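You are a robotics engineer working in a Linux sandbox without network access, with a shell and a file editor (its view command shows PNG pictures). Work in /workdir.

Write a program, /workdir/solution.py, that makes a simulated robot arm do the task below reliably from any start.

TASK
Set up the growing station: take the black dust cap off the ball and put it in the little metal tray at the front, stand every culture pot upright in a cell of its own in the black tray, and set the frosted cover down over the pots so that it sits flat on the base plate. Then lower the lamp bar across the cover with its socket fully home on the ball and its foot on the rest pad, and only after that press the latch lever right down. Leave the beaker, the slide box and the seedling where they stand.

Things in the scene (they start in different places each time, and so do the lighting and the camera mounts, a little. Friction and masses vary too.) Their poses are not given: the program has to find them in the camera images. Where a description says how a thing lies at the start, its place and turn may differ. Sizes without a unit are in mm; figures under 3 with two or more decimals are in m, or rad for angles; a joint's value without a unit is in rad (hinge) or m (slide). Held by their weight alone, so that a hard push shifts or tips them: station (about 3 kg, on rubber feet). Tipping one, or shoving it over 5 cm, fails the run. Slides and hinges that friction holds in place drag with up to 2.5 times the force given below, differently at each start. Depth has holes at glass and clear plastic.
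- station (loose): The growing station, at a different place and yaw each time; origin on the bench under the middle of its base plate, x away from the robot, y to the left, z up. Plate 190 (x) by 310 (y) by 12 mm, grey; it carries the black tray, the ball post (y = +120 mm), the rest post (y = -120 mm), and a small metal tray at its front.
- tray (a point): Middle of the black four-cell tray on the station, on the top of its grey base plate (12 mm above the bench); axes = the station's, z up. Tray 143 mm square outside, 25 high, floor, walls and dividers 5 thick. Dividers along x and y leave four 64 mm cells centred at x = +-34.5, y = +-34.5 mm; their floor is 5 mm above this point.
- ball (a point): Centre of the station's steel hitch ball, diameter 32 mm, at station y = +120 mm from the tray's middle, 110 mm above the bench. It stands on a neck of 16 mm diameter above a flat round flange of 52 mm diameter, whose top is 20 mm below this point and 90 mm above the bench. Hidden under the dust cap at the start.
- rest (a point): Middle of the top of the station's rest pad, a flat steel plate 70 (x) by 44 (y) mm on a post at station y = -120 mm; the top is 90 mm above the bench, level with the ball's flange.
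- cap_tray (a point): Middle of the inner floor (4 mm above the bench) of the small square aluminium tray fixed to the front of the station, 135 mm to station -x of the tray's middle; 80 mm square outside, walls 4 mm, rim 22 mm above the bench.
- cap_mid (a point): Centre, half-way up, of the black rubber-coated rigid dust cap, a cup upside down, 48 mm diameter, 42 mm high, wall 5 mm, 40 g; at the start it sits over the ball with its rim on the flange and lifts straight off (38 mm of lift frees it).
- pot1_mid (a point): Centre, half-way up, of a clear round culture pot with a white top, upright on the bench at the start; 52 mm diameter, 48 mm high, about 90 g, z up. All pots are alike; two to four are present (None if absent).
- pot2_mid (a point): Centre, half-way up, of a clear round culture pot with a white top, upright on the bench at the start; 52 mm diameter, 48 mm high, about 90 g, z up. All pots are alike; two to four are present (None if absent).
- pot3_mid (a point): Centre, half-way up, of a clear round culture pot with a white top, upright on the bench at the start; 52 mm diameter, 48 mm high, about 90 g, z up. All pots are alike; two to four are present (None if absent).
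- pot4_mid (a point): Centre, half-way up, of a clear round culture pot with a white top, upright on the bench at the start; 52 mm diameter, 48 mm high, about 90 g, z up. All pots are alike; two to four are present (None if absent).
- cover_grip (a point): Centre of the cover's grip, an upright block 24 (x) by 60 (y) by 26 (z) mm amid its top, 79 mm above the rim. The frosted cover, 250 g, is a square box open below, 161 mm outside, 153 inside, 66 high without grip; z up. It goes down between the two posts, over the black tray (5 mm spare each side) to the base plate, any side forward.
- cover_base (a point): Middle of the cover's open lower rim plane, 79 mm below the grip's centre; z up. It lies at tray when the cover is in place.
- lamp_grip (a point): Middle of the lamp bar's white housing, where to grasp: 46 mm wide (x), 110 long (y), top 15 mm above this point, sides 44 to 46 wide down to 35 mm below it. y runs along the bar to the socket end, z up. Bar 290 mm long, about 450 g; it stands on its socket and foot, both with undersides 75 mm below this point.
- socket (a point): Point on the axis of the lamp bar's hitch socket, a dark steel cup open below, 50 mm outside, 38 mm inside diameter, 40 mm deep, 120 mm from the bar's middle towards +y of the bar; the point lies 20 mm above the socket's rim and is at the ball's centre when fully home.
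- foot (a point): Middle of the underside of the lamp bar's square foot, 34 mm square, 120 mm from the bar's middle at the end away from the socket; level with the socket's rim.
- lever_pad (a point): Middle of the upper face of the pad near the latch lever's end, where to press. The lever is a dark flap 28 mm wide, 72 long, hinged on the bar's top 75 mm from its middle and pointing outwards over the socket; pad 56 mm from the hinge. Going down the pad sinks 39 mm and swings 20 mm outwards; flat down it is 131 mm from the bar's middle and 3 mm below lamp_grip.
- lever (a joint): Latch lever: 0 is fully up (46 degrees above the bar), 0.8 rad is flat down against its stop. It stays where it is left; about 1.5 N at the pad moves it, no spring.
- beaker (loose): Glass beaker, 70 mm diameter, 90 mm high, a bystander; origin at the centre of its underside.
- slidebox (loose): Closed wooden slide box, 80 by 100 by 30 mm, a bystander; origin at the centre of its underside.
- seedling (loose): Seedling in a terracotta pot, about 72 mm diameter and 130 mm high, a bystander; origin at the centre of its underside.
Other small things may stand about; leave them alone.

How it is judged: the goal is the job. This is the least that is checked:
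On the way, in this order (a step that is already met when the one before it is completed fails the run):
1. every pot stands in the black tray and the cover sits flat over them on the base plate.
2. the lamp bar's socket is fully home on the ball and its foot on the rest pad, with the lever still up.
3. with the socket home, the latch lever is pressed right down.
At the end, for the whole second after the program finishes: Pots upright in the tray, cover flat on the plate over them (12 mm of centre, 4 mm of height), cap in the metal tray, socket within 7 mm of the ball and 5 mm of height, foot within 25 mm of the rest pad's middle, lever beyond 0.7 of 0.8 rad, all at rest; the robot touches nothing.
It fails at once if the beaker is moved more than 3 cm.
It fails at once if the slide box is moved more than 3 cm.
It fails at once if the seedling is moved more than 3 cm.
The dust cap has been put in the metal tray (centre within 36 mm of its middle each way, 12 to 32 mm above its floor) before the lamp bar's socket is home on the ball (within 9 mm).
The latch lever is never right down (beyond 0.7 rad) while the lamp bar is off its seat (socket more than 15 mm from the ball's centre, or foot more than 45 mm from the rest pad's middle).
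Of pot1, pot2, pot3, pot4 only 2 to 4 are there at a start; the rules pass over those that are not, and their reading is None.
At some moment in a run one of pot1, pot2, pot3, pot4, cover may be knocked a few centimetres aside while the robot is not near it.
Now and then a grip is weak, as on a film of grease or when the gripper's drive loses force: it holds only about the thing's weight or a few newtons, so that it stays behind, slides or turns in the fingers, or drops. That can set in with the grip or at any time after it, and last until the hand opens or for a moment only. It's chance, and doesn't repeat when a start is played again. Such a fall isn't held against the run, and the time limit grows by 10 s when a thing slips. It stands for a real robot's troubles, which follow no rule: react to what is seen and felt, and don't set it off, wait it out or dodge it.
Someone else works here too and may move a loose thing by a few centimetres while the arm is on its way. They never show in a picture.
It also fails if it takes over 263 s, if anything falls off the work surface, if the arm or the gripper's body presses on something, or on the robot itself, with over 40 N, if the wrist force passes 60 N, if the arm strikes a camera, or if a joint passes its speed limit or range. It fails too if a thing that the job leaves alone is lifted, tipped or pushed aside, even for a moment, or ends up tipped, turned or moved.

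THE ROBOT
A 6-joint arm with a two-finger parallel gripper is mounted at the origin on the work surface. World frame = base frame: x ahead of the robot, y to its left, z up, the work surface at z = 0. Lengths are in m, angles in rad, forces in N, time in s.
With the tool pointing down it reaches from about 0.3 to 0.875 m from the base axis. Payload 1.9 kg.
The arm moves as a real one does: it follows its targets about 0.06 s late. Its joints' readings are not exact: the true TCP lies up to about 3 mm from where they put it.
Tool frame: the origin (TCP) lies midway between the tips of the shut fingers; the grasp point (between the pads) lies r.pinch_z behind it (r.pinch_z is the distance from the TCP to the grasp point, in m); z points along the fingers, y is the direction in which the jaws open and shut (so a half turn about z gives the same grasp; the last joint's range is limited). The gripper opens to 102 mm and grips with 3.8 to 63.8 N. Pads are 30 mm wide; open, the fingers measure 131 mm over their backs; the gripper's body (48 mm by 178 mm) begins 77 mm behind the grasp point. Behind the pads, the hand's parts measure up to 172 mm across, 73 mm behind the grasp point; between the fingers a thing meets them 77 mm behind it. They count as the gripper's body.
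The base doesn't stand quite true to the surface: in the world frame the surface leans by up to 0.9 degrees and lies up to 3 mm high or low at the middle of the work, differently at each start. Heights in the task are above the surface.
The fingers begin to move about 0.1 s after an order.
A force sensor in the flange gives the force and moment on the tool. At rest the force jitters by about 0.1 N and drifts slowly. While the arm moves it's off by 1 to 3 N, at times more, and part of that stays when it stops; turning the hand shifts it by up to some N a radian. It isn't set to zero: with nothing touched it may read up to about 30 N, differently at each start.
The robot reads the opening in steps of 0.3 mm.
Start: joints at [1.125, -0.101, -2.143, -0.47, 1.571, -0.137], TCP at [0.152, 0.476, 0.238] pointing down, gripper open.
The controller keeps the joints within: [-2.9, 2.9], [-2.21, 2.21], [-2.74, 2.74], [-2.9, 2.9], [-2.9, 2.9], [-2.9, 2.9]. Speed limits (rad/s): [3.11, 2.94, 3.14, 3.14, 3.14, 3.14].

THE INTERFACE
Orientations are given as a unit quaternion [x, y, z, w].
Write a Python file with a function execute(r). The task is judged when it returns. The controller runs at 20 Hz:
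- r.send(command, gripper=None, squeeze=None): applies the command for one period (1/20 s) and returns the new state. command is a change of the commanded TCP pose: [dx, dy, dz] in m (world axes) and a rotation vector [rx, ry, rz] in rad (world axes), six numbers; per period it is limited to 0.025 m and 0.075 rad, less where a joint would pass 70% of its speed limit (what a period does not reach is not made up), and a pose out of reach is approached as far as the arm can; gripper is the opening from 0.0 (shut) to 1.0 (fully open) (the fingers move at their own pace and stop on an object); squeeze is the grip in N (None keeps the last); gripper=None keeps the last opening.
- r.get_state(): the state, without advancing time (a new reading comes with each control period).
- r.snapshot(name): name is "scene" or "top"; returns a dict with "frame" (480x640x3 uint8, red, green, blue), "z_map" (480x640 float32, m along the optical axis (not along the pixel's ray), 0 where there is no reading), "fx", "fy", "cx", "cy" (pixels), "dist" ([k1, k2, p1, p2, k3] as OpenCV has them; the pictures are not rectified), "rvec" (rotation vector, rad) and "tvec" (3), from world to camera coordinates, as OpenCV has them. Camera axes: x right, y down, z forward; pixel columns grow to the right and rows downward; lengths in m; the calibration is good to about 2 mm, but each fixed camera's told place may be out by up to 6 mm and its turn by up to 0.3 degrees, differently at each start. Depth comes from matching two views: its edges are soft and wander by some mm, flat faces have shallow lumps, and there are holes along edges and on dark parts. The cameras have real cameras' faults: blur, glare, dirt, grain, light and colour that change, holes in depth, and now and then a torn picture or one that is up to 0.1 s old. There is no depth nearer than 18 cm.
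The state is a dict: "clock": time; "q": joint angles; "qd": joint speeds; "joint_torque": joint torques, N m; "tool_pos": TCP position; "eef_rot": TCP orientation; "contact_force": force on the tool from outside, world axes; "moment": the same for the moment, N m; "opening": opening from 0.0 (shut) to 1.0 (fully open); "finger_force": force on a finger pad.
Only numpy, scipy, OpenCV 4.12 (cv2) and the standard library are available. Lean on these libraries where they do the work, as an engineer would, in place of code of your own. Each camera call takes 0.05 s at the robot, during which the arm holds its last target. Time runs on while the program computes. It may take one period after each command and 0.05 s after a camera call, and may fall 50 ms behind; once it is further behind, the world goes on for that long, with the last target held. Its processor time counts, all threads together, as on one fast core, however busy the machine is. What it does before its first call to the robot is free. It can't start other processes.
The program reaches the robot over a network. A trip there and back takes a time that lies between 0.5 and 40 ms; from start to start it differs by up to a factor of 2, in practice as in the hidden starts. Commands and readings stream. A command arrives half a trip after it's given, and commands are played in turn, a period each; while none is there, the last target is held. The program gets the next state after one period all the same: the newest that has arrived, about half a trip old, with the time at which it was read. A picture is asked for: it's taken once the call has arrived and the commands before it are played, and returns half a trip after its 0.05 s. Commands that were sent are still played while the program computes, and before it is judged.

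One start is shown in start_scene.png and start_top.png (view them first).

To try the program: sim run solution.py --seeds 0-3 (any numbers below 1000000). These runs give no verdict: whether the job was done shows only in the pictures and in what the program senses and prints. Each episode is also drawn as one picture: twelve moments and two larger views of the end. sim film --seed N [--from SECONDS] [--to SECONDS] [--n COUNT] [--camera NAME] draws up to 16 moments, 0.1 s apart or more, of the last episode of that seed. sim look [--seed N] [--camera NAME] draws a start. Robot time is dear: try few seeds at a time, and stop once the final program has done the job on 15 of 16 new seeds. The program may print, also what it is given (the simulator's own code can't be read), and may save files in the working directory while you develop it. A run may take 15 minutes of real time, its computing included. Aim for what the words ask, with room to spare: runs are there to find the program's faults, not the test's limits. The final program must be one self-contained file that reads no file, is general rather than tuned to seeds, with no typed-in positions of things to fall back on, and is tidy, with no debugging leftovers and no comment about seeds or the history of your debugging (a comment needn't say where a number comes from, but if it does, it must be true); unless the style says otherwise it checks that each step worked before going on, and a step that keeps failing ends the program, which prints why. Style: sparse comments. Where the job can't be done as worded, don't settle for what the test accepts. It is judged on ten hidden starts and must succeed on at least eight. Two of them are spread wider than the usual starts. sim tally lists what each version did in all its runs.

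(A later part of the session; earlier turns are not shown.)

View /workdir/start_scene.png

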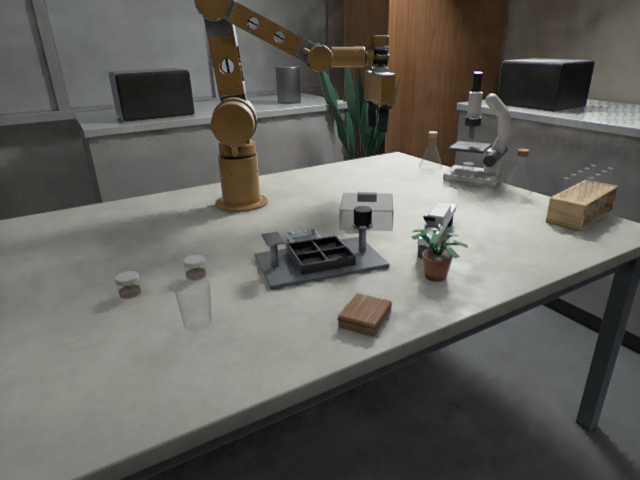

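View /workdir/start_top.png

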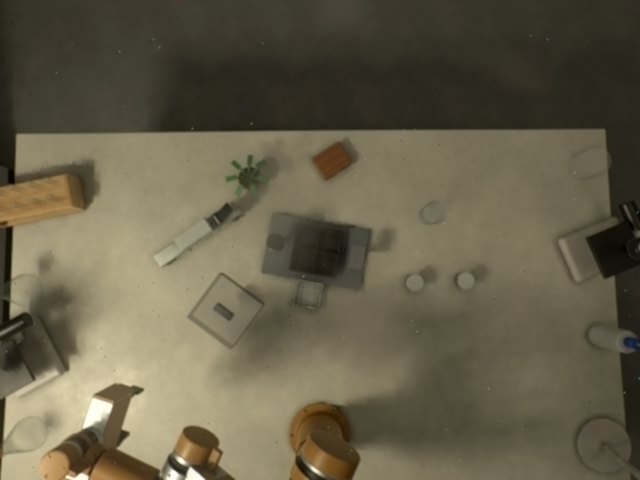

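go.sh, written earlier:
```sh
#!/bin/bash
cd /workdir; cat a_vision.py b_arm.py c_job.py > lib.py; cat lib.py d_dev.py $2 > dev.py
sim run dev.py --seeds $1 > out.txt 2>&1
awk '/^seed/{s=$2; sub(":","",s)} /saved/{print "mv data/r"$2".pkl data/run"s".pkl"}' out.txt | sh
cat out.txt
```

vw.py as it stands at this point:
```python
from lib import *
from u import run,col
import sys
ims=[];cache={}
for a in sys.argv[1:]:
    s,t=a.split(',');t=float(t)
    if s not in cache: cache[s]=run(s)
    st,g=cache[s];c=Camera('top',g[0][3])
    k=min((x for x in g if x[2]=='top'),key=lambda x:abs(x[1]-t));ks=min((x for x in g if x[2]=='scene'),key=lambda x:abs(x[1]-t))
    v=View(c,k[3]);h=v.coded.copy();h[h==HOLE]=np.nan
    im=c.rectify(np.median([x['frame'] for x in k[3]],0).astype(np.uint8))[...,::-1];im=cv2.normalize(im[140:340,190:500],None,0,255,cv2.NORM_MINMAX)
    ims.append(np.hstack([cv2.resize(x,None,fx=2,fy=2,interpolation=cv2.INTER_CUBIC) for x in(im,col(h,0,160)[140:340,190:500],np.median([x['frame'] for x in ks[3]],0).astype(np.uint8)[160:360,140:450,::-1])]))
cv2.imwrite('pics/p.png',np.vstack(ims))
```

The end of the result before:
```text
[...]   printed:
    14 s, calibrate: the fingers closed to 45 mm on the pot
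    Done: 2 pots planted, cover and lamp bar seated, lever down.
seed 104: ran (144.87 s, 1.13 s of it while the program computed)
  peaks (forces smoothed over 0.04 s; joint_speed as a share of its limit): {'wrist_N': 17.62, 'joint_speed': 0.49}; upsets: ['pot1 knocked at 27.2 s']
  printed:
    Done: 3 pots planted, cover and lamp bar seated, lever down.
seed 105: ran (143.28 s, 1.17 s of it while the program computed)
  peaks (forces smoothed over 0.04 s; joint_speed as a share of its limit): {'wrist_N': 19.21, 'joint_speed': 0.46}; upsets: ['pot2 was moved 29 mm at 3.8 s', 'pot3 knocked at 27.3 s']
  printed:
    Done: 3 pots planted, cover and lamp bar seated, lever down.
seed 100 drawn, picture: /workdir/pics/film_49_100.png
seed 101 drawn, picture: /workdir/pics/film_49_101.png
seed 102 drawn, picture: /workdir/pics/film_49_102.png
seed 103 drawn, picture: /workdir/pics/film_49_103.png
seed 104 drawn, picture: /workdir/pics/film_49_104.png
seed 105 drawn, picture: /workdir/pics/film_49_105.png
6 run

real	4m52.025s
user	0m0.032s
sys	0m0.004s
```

```bash
cd /workdir; cat > ends.py <<'E'
import cv2,sys,glob,os,numpy as np
T=[]
for s in sys.argv[1:]:
    im=cv2.imread(max(glob.glob(f'pics/film_*_{s}.png'),key=os.path.getmtime))
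    a=cv2.resize(im[790:1030,110:510],None,fx=1.35,fy=1.35,interpolation=cv2.INTER_CUBIC);b=cv2.resize(im[850:1010,790:1000],(425,324),interpolation=cv2.INTER_CUBIC)
    t=np.hstack([a,b]);cv2.putText(t,s,(5,25),0,.9,(0,255,255),2);T.append(t)
if len(T)%2:T.append(T[0]*0)
cv2.imwrite('pics/p.png',np.vstack([np.hstack(T[i:i+2]) for i in range(0,len(T),2)]))
E
python3 ends.py 100 101 102 103 104 105
```

View /workdir/pics/p.png

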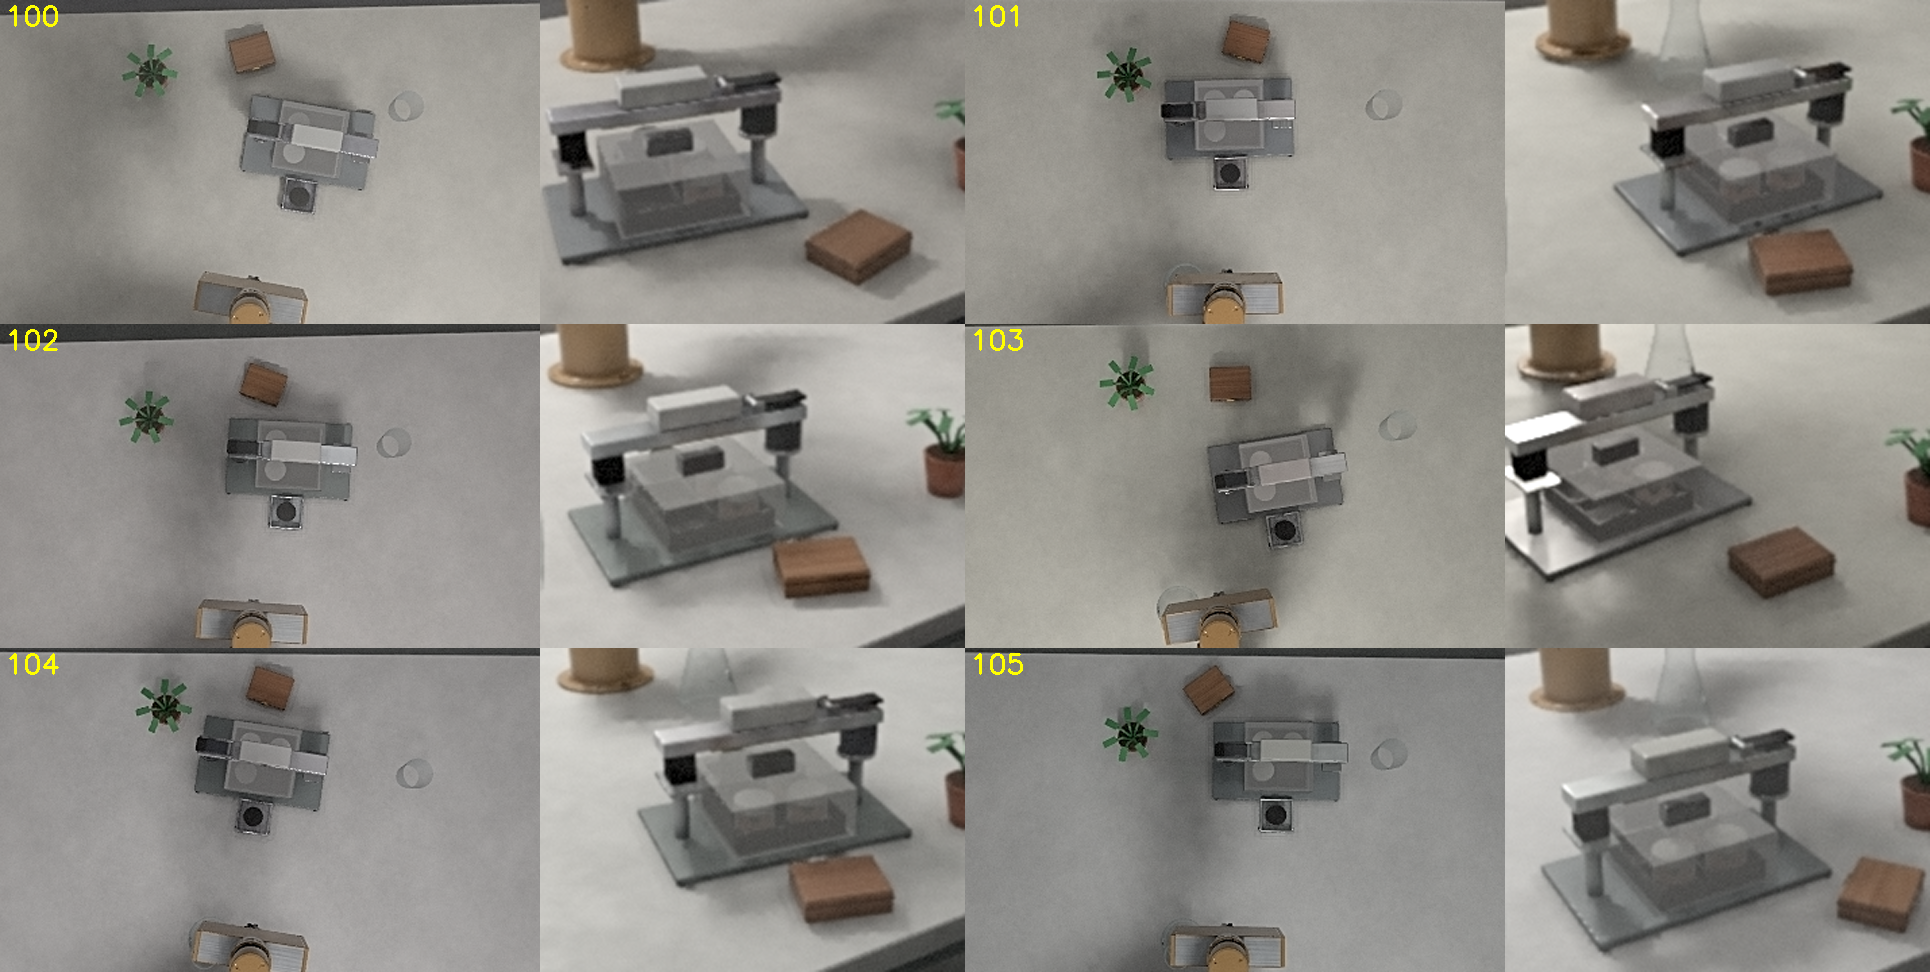

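```bash
cd /workdir; sim run solution.py --seeds 106-110 | grep -v drawn; sim run solution.py --seeds 111-115 | grep -v drawn; python3 ends.py $(seq 106 115)
```

View /workdir/pics/p.png

```text
seed 106: ran (162.08 s, 1.38 s of it while the program computed)
  peaks (forces smoothed over 0.04 s; joint_speed as a share of its limit): {'wrist_N': 16.95, 'joint_speed': 0.51}; upsets: ['pot2 knocked at 42.2 s']
  printed:
    Done: 4 pots planted, cover and lamp bar seated, lever down.
seed 107: ran (161.52 s, 1.33 s of it while the program computed)
  peaks (forces smoothed over 0.04 s; joint_speed as a share of its limit): {'wrist_N': 16.6, 'joint_speed': 0.53}; upsets: ['pot2 knocked at 48.4 s']
  printed:
    Done: 4 pots planted, cover and lamp bar seated, lever down.
seed 108: ran (154.9 s, 1.54 s of it while the program computed)
  peaks (forces smoothed over 0.04 s; joint_speed as a share of its limit): {'wrist_N': 13.4, 'joint_speed': 0.63}; upsets: ['pot1 was moved 27 mm at 3.3 s', 'pot3 knocked at 50.5 s']
  printed:
    54 s, plant_pot: a finger came down on the pot
    Done: 4 pots planted, cover and lamp bar seated, lever down.
seed 109: ran (163.81 s, 1.39 s of it while the program computed)
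  peaks (forces smoothed over 0.04 s; joint_speed as a share of its limit): {'wrist_N': 19.76, 'joint_speed': 0.57}
  printed:
    Done: 4 pots planted, cover and lamp bar seated, lever down.
seed 110: ran (168.02 s, 1.6 s of it while the program computed)
  peaks (forces smoothed over 0.04 s; joint_speed as a share of its limit): {'wrist_N': 19.82, 'joint_speed': 0.49}; upsets: ['pot3 knocked at 48.7 s']
  printed:
    136 s, press_lever: the arm does not get there
    141 s, press_lever: the arm does not get there
    147 s, press_lever: the arm does not get there
    153 s, press_lever: the arm does not get there
    159 s, press_lever: the arm does not get there
    164 s, press_lever: the arm does not get there
    Giving up: press_lever keeps failing: the arm does not get there
5 run
seed 111: ran (135.17 s, 1.13 s of it while the program computed)
  peaks (forces smoothed over 0.04 s; joint_speed as a share of its limit): {'wrist_N': 16.98, 'joint_speed': 0.6}; upsets: ['pot1 knocked at 12.0 s']
  printed:
    Done: 3 pots planted, cover and lamp bar seated, lever down.
seed 112: ran (117.6 s, 0.98 s of it while the program computed)
  peaks (forces smoothed over 0.04 s; joint_speed as a share of its limit): {'wrist_N': 22.03, 'joint_speed': 0.63}; upsets: ['pot1 knocked at 50.3 s']
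  printed:
    Done: 2 pots planted, cover and lamp bar seated, lever down.
seed 113: ran (162.34 s, 1.38 s of it while the program computed)
  peaks (forces smoothed over 0.04 s; joint_speed as a share of its limit): {'wrist_N': 22.09, 'joint_speed': 0.46}
  printed:
    Done: 4 pots planted, cover and lamp bar seated, lever down.
seed 114: ran (135.71 s, 1.16 s of it while the program computed)
  peaks (forces smoothed over 0.04 s; joint_speed as a share of its limit): {'wrist_N': 18.6, 'joint_speed': 0.58}; upsets: ['pot1 knocked at 8.4 s']
  printed:
    Done: 3 pots planted, cover and lamp bar seated, lever down.
seed 115: ran (124.79 s, 0.98 s of it while the program computed)
  peaks (forces smoothed over 0.04 s; joint_speed as a share of its limit): {'wrist_N': 22.78, 'joint_speed': 0.49}; upsets: ['pot1 knocked at 32.0 s']
  printed:
    Done: 2 pots planted, cover and lamp bar seated, lever down.
5 run
```

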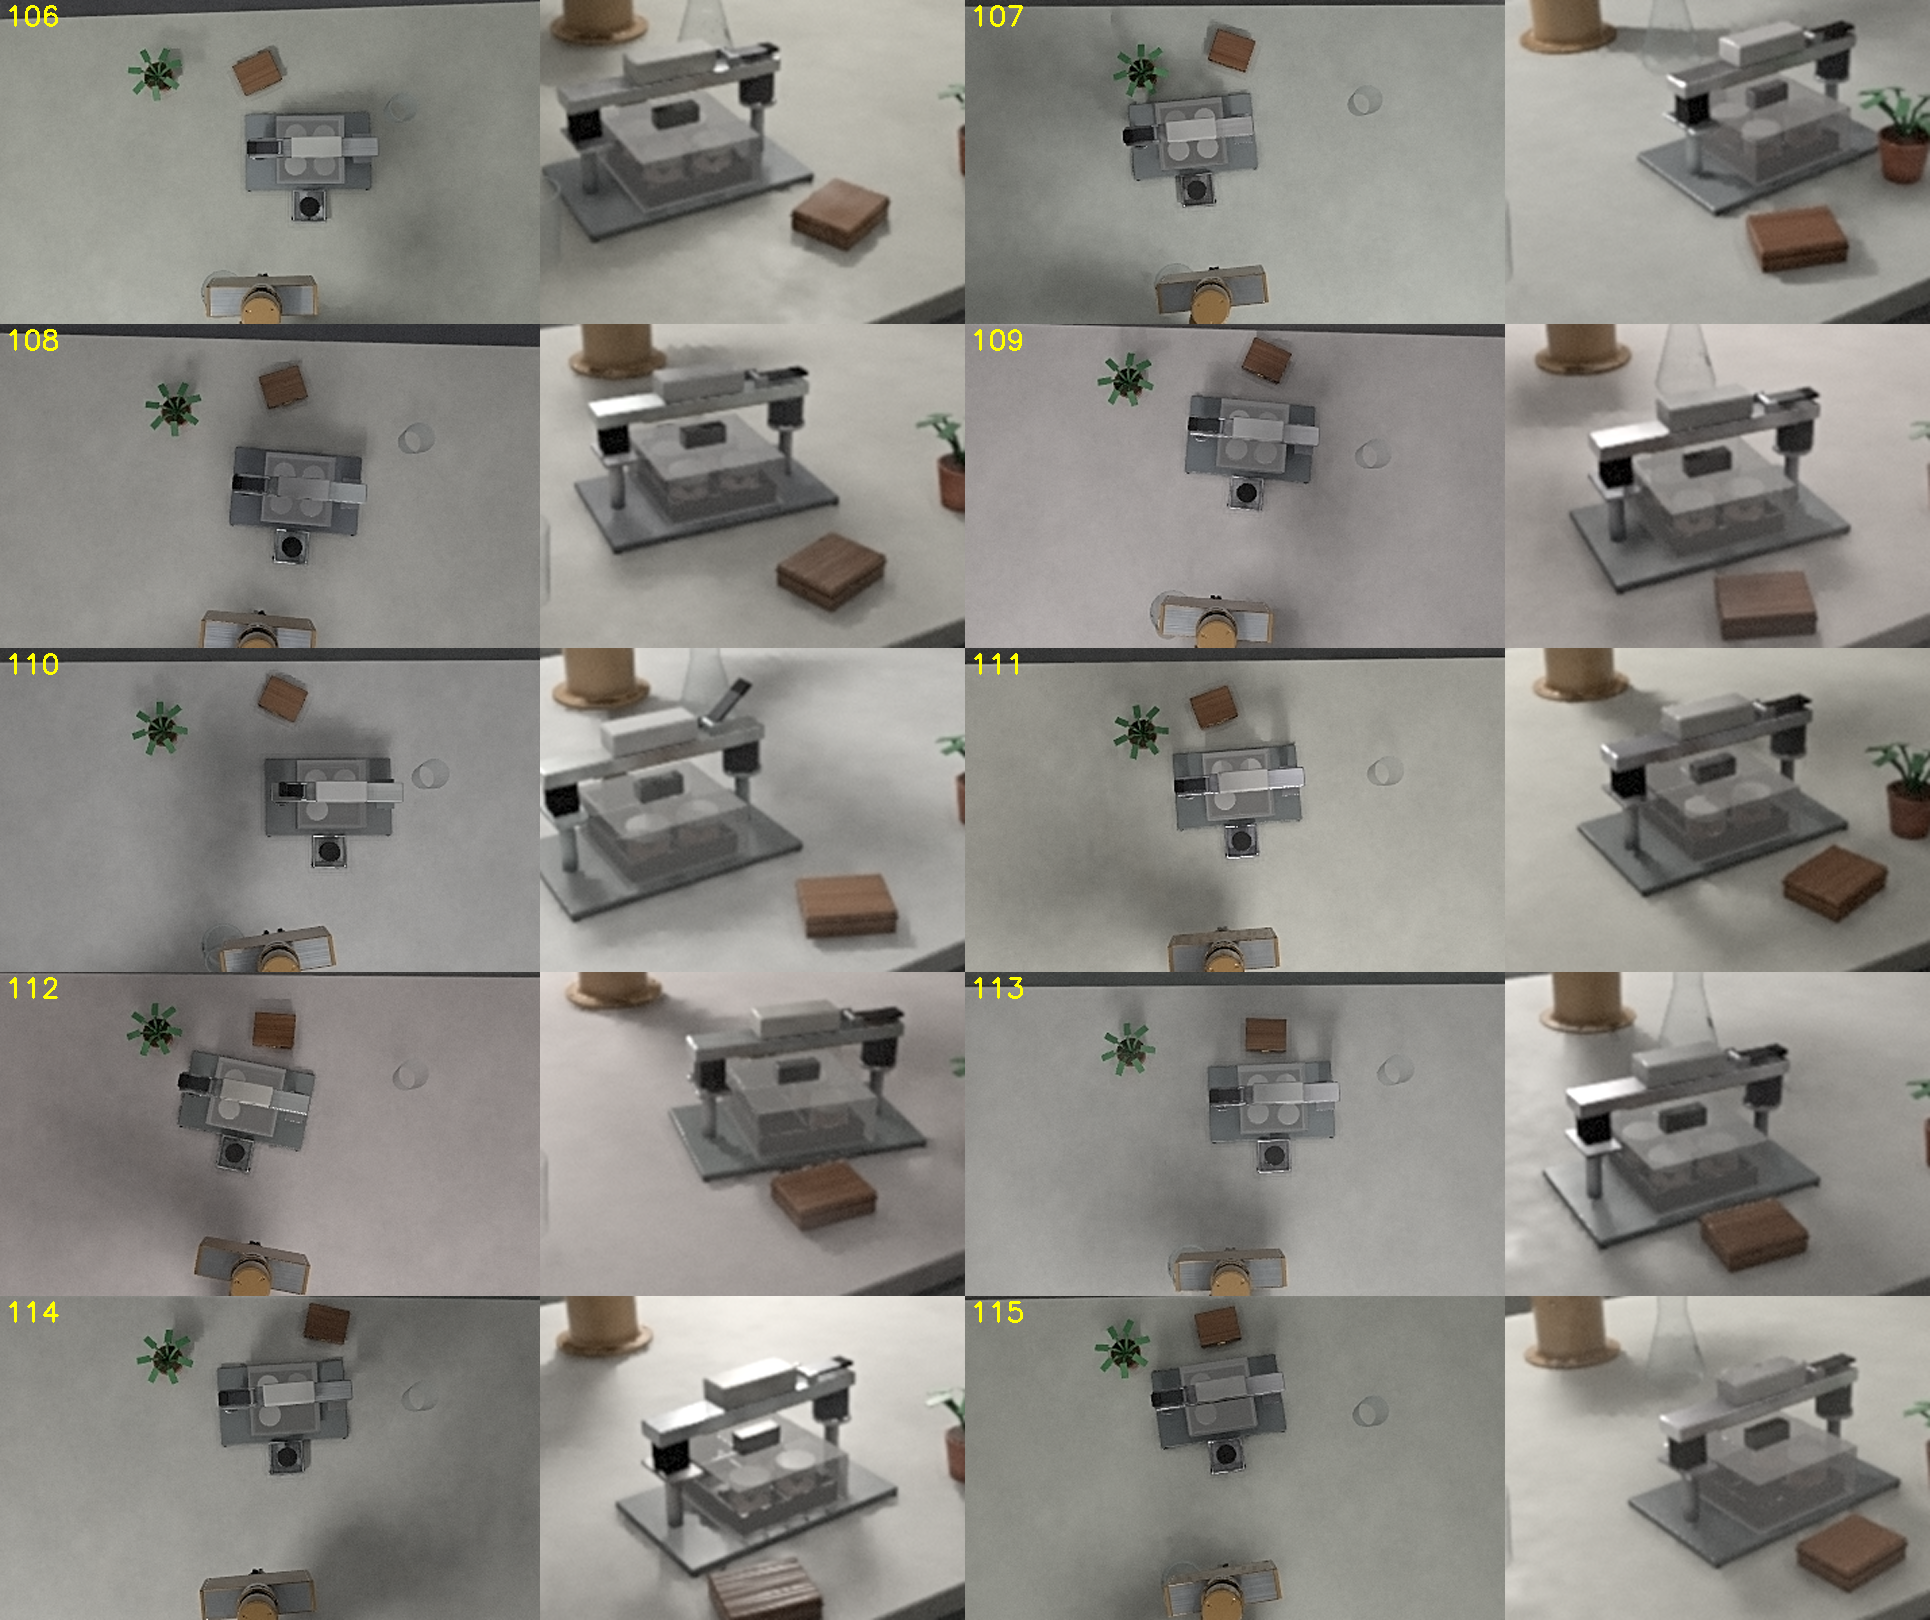

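```bash
cd /workdir; ./go.sh 110 | tail -22 | cut -c1-150; python3 - <<'E'
import pickle,numpy as np
from scipy.spatial.transform import Rotation as R
np.set_printoptions(suppress=True,linewidth=200)
st=pickle.load(open('/workdir/data/run110/states.pkl','rb'))
for x in st[::4]:
    if 126<x['clock']<144: print(round(x['clock'],1),(x['tool_pos']*1e3).round(1),x['q'].round(2),x['qd'].round(1),np.degrees(R.from_quat(x['eef_rot']).as_euler('xyz')).round(1),x['contact_force'].round(0))
E
```

```text
    131.7 bar seat [-3.57 -3.05] [-2.45 -3.05] 179.62
    136 s, press_lever: the arm does not get there
    137.7 station [-0.14 -0.5   0.  ]
    137.9 bar seat [-3.44 -2.98] [-2.38 -2.98] 179.78
    141 s, press_lever: the arm does not get there
    143.5 station [-0.25 -0.5   0.  ]
    143.7 bar seat [-3.17 -3.02] [-2.79 -3.02] 179.57
    147 s, press_lever: the arm does not get there
    149.4 station [-0.14 -0.52  0.  ]
    149.5 bar seat [-3.42 -2.82] [-2.25 -2.82] 179.38
    153 s, press_lever: the arm does not get there
    155.2 station [ 0.  -0.5  0. ]
    155.3 bar seat [-3.28 -2.8 ] [-2.26 -2.8 ] 179.49
    159 s, press_lever: the arm does not get there
    161.0 station [-0.08 -0.5   0.  ]
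    161.1 bar seat [-3.64 -2.94] [-2.25 -2.94] 179.67
    165 s, press_lever: the arm does not get there
    166.8 station [-0.13 -0.65  0.  ]
    Giving up: press_lever keeps failing: the arm does not get there
    saved 198057
seed 110 drawn, picture: /workdir/pics/film_60_110.png
1 run
126.0 [ 599.3 -159.2  172.1] [-0.37  0.33 -1.88 -0.65  1.58  1.21] [ 0.  0. -0. -0.  0. -0.] [-179.5    0.1  -90.4] [-15.   3.  -8.]
126.2 [ 599.3 -159.2  170.5] [-0.37  0.33 -1.88 -0.65  1.58  1.21] [-0.  0. -0. -0. -0. -0.] [-179.5    0.1  -90.4] [-15.   4.  -8.]
126.4 [ 599.4 -159.2  168.9] [-0.37  0.33 -1.88 -0.65  1.58  1.21] [-0.  0. -0. -0.  0. -0.] [-179.5    0.1  -90.4] [-16.   4.  -7.]
126.6 [ 599.4 -159.2  167.3] [-0.37  0.34 -1.89 -0.66  1.58  1.21] [-0.  0. -0. -0. -0.  0.] [-179.5    0.1  -90.4] [-15.   4.  -8.]
126.8 [ 599.4 -159.2  165.7] [-0.37  0.34 -1.89 -0.66  1.58  1.21] [-0.  0. -0. -0.  0.  0.] [-179.5    0.1  -90.4] [-16.   4.  -7.]
127.0 [ 599.4 -159.2  164.1] [-0.37  0.34 -1.89 -0.67  1.58  1.21] [ 0.  0. -0. -0. -0.  0.] [-179.5    0.1  -90.4] [-16.   4.  -7.]
127.2 [ 599.5 -159.2  162.5] [-0.37  0.34 -1.89 -0.67  1.58  1.21] [ 0.  0. -0. -0.  0.  0.] [-179.5    0.1  -90.4] [-15.   4.  -7.]
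127.4 [ 599.5 -159.2  160.9] [-0.37  0.35 -1.89 -0.68  1.58  1.21] [ 0.  0. -0. -0. -0. -0.] [-179.5    0.1  -90.4] [-15.   4.  -7.]
127.6 [ 599.5 -159.2  159.3] [-0.37  0.35 -1.89 -0.68  1.58  1.21] [-0.  0. -0. -0.  0.  0.] [-179.5    0.1  -90.4] [-16.   4.  -7.]
127.8 [ 599.5 -159.2  157.7] [-0.37  0.35 -1.89 -0.69  1.58  1.21] [ 0.  0. -0. -0.  0.  0.] [-179.5    0.1  -90.4] [-15.   4.  -7.]
128.0 [ 599.5 -159.2  156.1] [-0.37  0.36 -1.9  -0.69  1.58  1.21] [ 0.  0. -0. -0. -0. -0.] [-179.5    0.1  -90.4] [-16.   4.  -8.]
128.2 [ 599.5 -159.2  154.5] [-0.37  0.36 -1.9  -0.69  1.58  1.21] [-0.  0. -0. -0. -0. -0.] [-179.5    0.1  -90.4] [-16.   4.  -7.]
128.4 [ 599.8 -159.3  153.3] [-0.37  0.36 -1.9  -0.7   1.58  1.21] [-0.  0. -0. -0. -0. -0.] [-179.4    0.1  -90.4] [-16.   3.  -5.]
128.6 [ 599.7 -159.6  153.9] [-0.37  0.36 -1.9  -0.7   1.57  1.21] [-0. -0.  0.  0. -0.  0.] [-179.4   -0.   -90.4] [-16.   2.  -3.]
128.8 [ 599.8 -159.6  154.4] [-0.37  0.36 -1.9  -0.7   1.57  1.21] [ 0. -0.  0.  0.  0. -0.] [-179.4    0.   -90.4] [-15.   2.  -2.]
129.0 [ 599.1 -159.1  157.6] [-0.37  0.35 -1.89 -0.68  1.58  1.21] [ 0.  -0.1  0.1  0.2  0.  -0. ] [-179.6    0.1  -90.4] [-15.   2.  -3.]
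129.2 [ 599.5 -159.3  176.5] [-0.37  0.32 -1.88 -0.63  1.58  1.21] [ 0.  -0.2  0.1  0.3  0.  -0. ] [-179.4    0.1  -90.4] [-15.   1.  -2.]
129.4 [ 599.9 -159.4  193.4] [-0.37  0.29 -1.86 -0.59  1.58  1.21] [ 0.  -0.1  0.   0.1  0.  -0. ] [-179.3    0.   -90.3] [-14.   2.  -2.]
129.6 [ 599.3 -159.1  194.7] [-0.37  0.29 -1.86 -0.58  1.58  1.21] [ 0. -0. -0.  0.  0.  0.] [-179.4    0.1  -90.3] [-15.   2.  -2.]
129.8 [ 588.1 -152.5  193.5] [-0.37  0.26 -1.89 -0.59  1.58  1.21] [ 0.1 -0.3 -0.4 -0.  -0.   0.1] [-179.8    0.2  -90.4] [-14.   0.  -3.]
130.0 [ 551.9 -127.9  201.7] [-0.35  0.14 -2.01 -0.59  1.58  1.23] [ 0.1 -0.8 -0.8  0.   0.   0.1] [-179.7    0.2  -90.4] [-14.   3.  -3.]
130.2 [491.7 -90.  216.8] [-0.32 -0.07 -2.19 -0.55  1.58  1.26] [ 0.2 -1.2 -0.9  0.4  0.   0.2] [-179.7    0.2  -90.4] [-15.   1.  -2.]
130.4 [427.  -53.7 235.2] [-0.29 -0.33 -2.33 -0.44  1.58  1.29] [ 0.2 -1.3 -0.6  0.7  0.   0.2] [-179.5    0.1  -90.3] [-15.   2.  -1.]
130.6 [370.5 -26.1 252.9] [-0.26 -0.58 -2.42 -0.28  1.58  1.32] [ 0.1 -1.2 -0.3  0.9  0.   0.1] [-179.3    0.1  -90.3] [-16.   4.  -3.]
130.8 [330.8  -9.  267.8] [-0.24 -0.77 -2.45 -0.12  1.58  1.34] [ 0.1 -0.7 -0.1  0.6 -0.   0.1] [-179.     0.1  -90.3] [-15.   3.  -1.]
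131.0 [311.9  -1.7 274.5] [-0.23 -0.86 -2.45 -0.04  1.58  1.35] [ 0.  -0.2 -0.   0.2 -0.   0. ] [-179.     0.   -90.3] [-15.   2.  -2.]
131.8 [307.6  -0.5 273. ] [-0.23 -0.87 -2.45 -0.02  1.57  1.35] [0. 0. 0. 0. 0. 0.] [-179.6    0.1  -90.4] [-14.   2.  -2.]
132.0 [311.9  -1.2 272.9] [-0.23 -0.85 -2.45 -0.04  1.57  1.39] [ 0.   0.3  0.  -0.2 -0.   0.5] [-179.5    0.1  -92.5] [-15.   2.  -3.]
132.2 [334.1  -4.5 270.4] [-0.22 -0.75 -2.43 -0.12  1.57  1.55] [ 0.   0.7  0.2 -0.5 -0.   1.2] [-179.4    0.2 -101.8] [-14.   1.  -1.]
132.4 [371.7 -10.4 264. ] [-0.21 -0.59 -2.38 -0.23  1.57  1.81] [ 0.   0.9  0.3 -0.6 -0.   1.3] [-179.8    0.3 -116.2] [-15.   3.  -3.]
132.6 [415.  -18.1 258.4] [-0.21 -0.41 -2.31 -0.33  1.57  2.08] [ 0.   0.9  0.4 -0.4  0.   1.3] [-179.9    0.3 -131.1] [-14.   5.  -2.]
132.8 [463.3 -27.4 253.3] [-0.21 -0.24 -2.21 -0.41  1.57  2.34] [ 0.   0.9  0.6 -0.3 -0.   1.3] [-180.     0.3 -146. ] [-14.   6.  -1.]
133.0 [517.  -38.5 248.2] [-0.21 -0.06 -2.08 -0.45  1.57  2.6 ] [-0.   0.9  0.7 -0.1 -0.   1.3] [ 179.9    0.2 -161. ] [-11.   4.  -1.]
133.2 [568.9 -49.5 242.3] [-0.21  0.09 -1.94 -0.46  1.57  2.82] [-0.   0.6  0.6  0.   0.   0.8] [ 179.8    0.1 -173.8] [-9.  4. -3.]
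133.4 [592.4 -61.2 240. ] [-0.22  0.16 -1.87 -0.46  1.58  2.9 ] [-0.1  0.1  0.1  0.   0.   0. ] [ 179.6    0.2 -178.7] [-9.  4. -3.]
133.6 [593.4 -66.5 244.4] [-0.23  0.16 -1.86 -0.46  1.58  2.9 ] [ 0. -0.  0.  0. -0. -0.] [ 179.6    0.6 -179.3] [-10.   4.  -2.]
133.8 [593.4 -66.  245.1] [-0.23  0.16 -1.86 -0.46  1.58  2.9 ] [ 0. -0.  0.  0.  0.  0.] [ 179.6    0.6 -179.2] [-10.   4.  -2.]
134.0 [593.7 -65.8 244. ] [-0.23  0.16 -1.86 -0.46  1.58  2.9 ] [ 0.  0. -0. -0.  0.  0.] [ 179.6    0.5 -179.2] [-10.   4.  -2.]
134.2 [593.7 -65.8 242.8] [-0.23  0.16 -1.86 -0.46  1.58  2.9 ] [-0.  0. -0. -0. -0. -0.] [ 179.5    0.5 -179.2] [-10.   4.  -1.]
134.4 [594.1 -66.1 243.2] [-0.23  0.16 -1.86 -0.46  1.58  2.9 ] [-0.  0. -0. -0.  0. -0.] [ 179.6    0.6 -179.2] [-10.   4.  -2.]
134.6 [594.1 -66.6 243.7] [-0.23  0.16 -1.86 -0.46  1.58  2.9 ] [-0. -0.  0.  0. -0.  0.] [ 179.6    0.6 -179.3] [-10.   4.  -2.]
134.8 [594.  -67.  244.4] [-0.23  0.16 -1.86 -0.46  1.58  2.9 ] [-0. -0. -0. -0.  0. -0.] [ 179.6    0.7 -179.3] [-10.   4.  -3.]
135.0 [593.8 -67.  244. ] [-0.23  0.16 -1.86 -0.46  1.58  2.9 ] [ 0.  0.  0.  0. -0.  0.] [ 179.6    0.6 -179.3] [-9.  4. -3.]
135.2 [593.6 -67.  243.3] [-0.23  0.16 -1.86 -0.46  1.58  2.9 ] [0. 0. 0. 0. 0. 0.] [ 179.6    0.5 -179.3] [-9.  4. -2.]
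135.4 [593.5 -67.  242.8] [-0.23  0.16 -1.86 -0.46  1.58  2.9 ] [ 0.  0. -0.  0.  0. -0.] [ 179.6    0.5 -179.3] [-10.   3.  -2.]
135.6 [593.5 -67.  242.8] [-0.23  0.16 -1.86 -0.46  1.58  2.9 ] [-0. -0. -0. -0.  0.  0.] [ 179.6    0.5 -179.3] [-9.  3. -2.]
135.8 [593.5 -67.  242.8] [-0.23  0.16 -1.86 -0.46  1.58  2.9 ] [-0.  0.  0.  0.  0. -0.] [ 179.6    0.5 -179.3] [-10.   3.  -2.]
136.0 [591.2 -66.4 243.6] [-0.23  0.15 -1.87 -0.46  1.58  2.9 ] [-0.  -0.1 -0.2 -0.  -0.  -0. ] [ 179.6    0.5 -179.3] [-10.   3.  -2.]
136.2 [565.5 -60.4 244.1] [-0.23  0.08 -1.94 -0.46  1.58  2.89] [-0.  -0.6 -0.6  0.   0.  -0.1] [ 179.6    0.3 -178.8] [-9.  3. -2.]
136.4 [509.7 -47.6 249.3] [-0.23 -0.08 -2.1  -0.45  1.58  2.87] [-0.  -1.1 -0.9  0.2  0.  -0.1] [ 179.6    0.4 -177.6] [-11.   3.  -3.]
136.6 [437.6 -32.8 257. ] [-0.24 -0.33 -2.27 -0.37  1.58  2.83] [-0.  -1.3 -0.7  0.6 -0.  -0.2] [ 179.6    0.5 -175.9] [-9.  2. -3.]
136.8 [373.4 -21.2 265.6] [-0.25 -0.58 -2.38 -0.24  1.58  2.79] [-0.1 -1.2 -0.4  0.7 -0.  -0.2] [ 179.7    0.8 -174.2] [-11.   4.  -3.]
137.0 [330.2 -14.5 272.5] [-0.26 -0.78 -2.44 -0.1   1.58  2.76] [-0.1 -0.7 -0.2  0.5 -0.  -0.1] [ 179.9    1.  -172.8] [-10.   4.  -2.]
137.2 [310.2 -11.7 275.3] [-0.27 -0.87 -2.45 -0.03  1.58  2.74] [-0.  -0.2 -0.   0.2 -0.  -0.1] [ 179.9    1.1 -172.2] [-10.   4.  -2.]
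137.9 [305.8 -11.1 273.2] [-0.27 -0.88 -2.46 -0.01  1.58  2.73] [ 0. -0.  0.  0.  0. -0.] [ 179.7    0.5 -172.1] [-10.   4.  -2.]
138.1 [308.8 -11.9 272.9] [-0.27 -0.87 -2.45 -0.03  1.58  2.74] [ 0.   0.2  0.  -0.2 -0.   0.1] [ 179.7    0.6 -172.2] [-12.   4.  -2.]
138.3 [328.  -14.9 271. ] [-0.26 -0.78 -2.44 -0.1   1.58  2.76] [ 0.1  0.7  0.1 -0.5 -0.   0.1] [ 179.7    0.7 -172.9] [-11.   3.  -2.]
138.5 [369.8 -21.4 265.4] [-0.25 -0.6  -2.39 -0.23  1.58  2.79] [ 0.1  1.1  0.4 -0.7 -0.   0.2] [ 179.7    0.7 -174.2] [-12.   3.  -1.]
138.7 [432.9 -32.7 256.6] [-0.24 -0.34 -2.27 -0.36  1.58  2.83] [ 0.   1.3  0.7 -0.6  0.   0.2] [ 179.6    0.4 -175.9] [-10.   6.  -3.]
138.9 [504.7 -47.3 247.8] [-0.23 -0.1  -2.11 -0.44  1.58  2.87] [ 0.   1.1  0.9 -0.2 -0.   0.1] [ 179.5    0.2 -177.6] [-10.   3.  -1.]
139.1 [562.8 -60.4 241.6] [-0.23  0.08 -1.95 -0.46  1.58  2.89] [ 0.   0.6  0.6 -0.  -0.   0.1] [ 179.5    0.1 -178.8] [-8.  4. -2.]
139.3 [590.5 -66.9 240.3] [-0.23  0.16 -1.87 -0.46  1.58  2.9 ] [-0.   0.1  0.2  0.  -0.   0. ] [ 179.5    0.3 -179.3] [-9.  4. -3.]
139.5 [593.9 -67.1 243.4] [-0.23  0.16 -1.86 -0.46  1.58  2.9 ] [ 0. -0.  0.  0.  0.  0.] [ 179.6    0.6 -179.3] [-10.   4.  -3.]
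139.7 [593.9 -66.8 244.5] [-0.23  0.16 -1.86 -0.46  1.58  2.9 ] [ 0.  0.  0.  0. -0.  0.] [ 179.6    0.6 -179.3] [-10.   4.  -3.]
139.9 [594.  -66.8 243.3] [-0.23  0.16 -1.86 -0.46  1.58  2.9 ] [-0.  0.  0. -0.  0. -0.] [ 179.6    0.5 -179.3] [-10.   4.  -2.]
140.1 [594.  -66.8 243.1] [-0.23  0.16 -1.86 -0.46  1.58  2.9 ] [ 0.  0. -0. -0. -0. -0.] [ 179.6    0.5 -179.3] [-10.   4.  -2.]
140.3 [594.  -66.8 243.1] [-0.23  0.16 -1.86 -0.46  1.58  2.9 ] [ 0. -0. -0. -0. -0. -0.] [ 179.6    0.5 -179.3] [-10.   4.  -2.]
140.5 [594.1 -66.9 243.6] [-0.23  0.16 -1.86 -0.46  1.58  2.9 ] [-0. -0. -0. -0.  0.  0.] [ 179.6    0.6 -179.3] [-10.   4.  -2.]
140.7 [594.1 -66.9 243.9] [-0.23  0.16 -1.86 -0.46  1.58  2.9 ] [ 0. -0. -0.  0.  0.  0.] [ 179.6    0.6 -179.3] [-10.   4.  -2.]
140.9 [593.9 -66.8 243.7] [-0.23  0.16 -1.86 -0.46  1.58  2.9 ] [ 0.  0. -0. -0.  0.  0.] [ 179.6    0.6 -179.3] [-10.   4.  -2.]
141.1 [594.  -66.9 243.7] [-0.23  0.16 -1.86 -0.46  1.58  2.9 ] [-0. -0. -0. -0. -0. -0.] [ 179.6    0.6 -179.3] [-10.   4.  -2.]
141.3 [594.  -66.9 243.7] [-0.23  0.16 -1.86 -0.46  1.58  2.9 ] [-0. -0. -0.  0.  0. -0.] [ 179.6    0.6 -179.3] [-10.   4.  -2.]
141.5 [594.  -66.9 243.7] [-0.23  0.16 -1.86 -0.46  1.58  2.9 ] [-0. -0.  0. -0. -0. -0.] [ 179.6    0.6 -179.3] [-10.   4.  -2.]
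141.7 [593.  -66.9 243.1] [-0.23  0.16 -1.86 -0.46  1.58  2.9 ] [-0.  -0.  -0.1 -0.   0.   0. ] [ 179.6    0.5 -179.3] [-9.  4. -2.]
141.9 [574.7 -62.7 242.5] [-0.23  0.11 -1.92 -0.46  1.58  2.89] [ 0.  -0.5 -0.5 -0.  -0.  -0.1] [ 179.5    0.3 -179. ] [-9.  3. -1.]
142.1 [526.1 -51.7 247. ] [-0.23 -0.03 -2.06 -0.46  1.58  2.88] [-0.  -1.  -0.8  0.1  0.  -0.1] [ 179.6    0.4 -178. ] [-10.   4.  -2.]
142.3 [455.5 -36.9 254.2] [-0.24 -0.26 -2.23 -0.4   1.58  2.84] [-0.  -1.3 -0.8  0.5  0.  -0.2] [ 179.6    0.5 -176.4] [-10.   3.  -1.]
142.5 [387.7 -24.2 262.8] [-0.24 -0.52 -2.36 -0.28  1.58  2.8 ] [-0.1 -1.3 -0.5  0.7 -0.  -0.2] [ 179.7    0.7 -174.7] [-10.   3.  -3.]
142.7 [338.6 -16.2 270.4] [-0.26 -0.74 -2.43 -0.13  1.58  2.77] [-0.1 -0.8 -0.2  0.6 -0.  -0.2] [ 179.8    0.9 -173.2] [-10.   3.  -3.]
142.9 [313.2 -12.6 274.3] [-0.27 -0.85 -2.45 -0.04  1.58  2.74] [-0.  -0.3 -0.1  0.3 -0.  -0.1] [ 179.9    1.  -172.4] [-10.   4.  -2.]
143.1 [306.1 -11.5 273.9] [-0.27 -0.88 -2.46 -0.02  1.58  2.73] [-0.  0. -0.  0.  0. -0.] [ 179.7    0.7 -172.1] [-10.   4.  -2.]
143.9 [306.8 -11.6 272.7] [-0.27 -0.87 -2.46 -0.02  1.58  2.74] [ 0.   0.1  0.  -0.1 -0.   0. ] [ 179.6    0.5 -172.2] [-11.   4.  -2.]
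```

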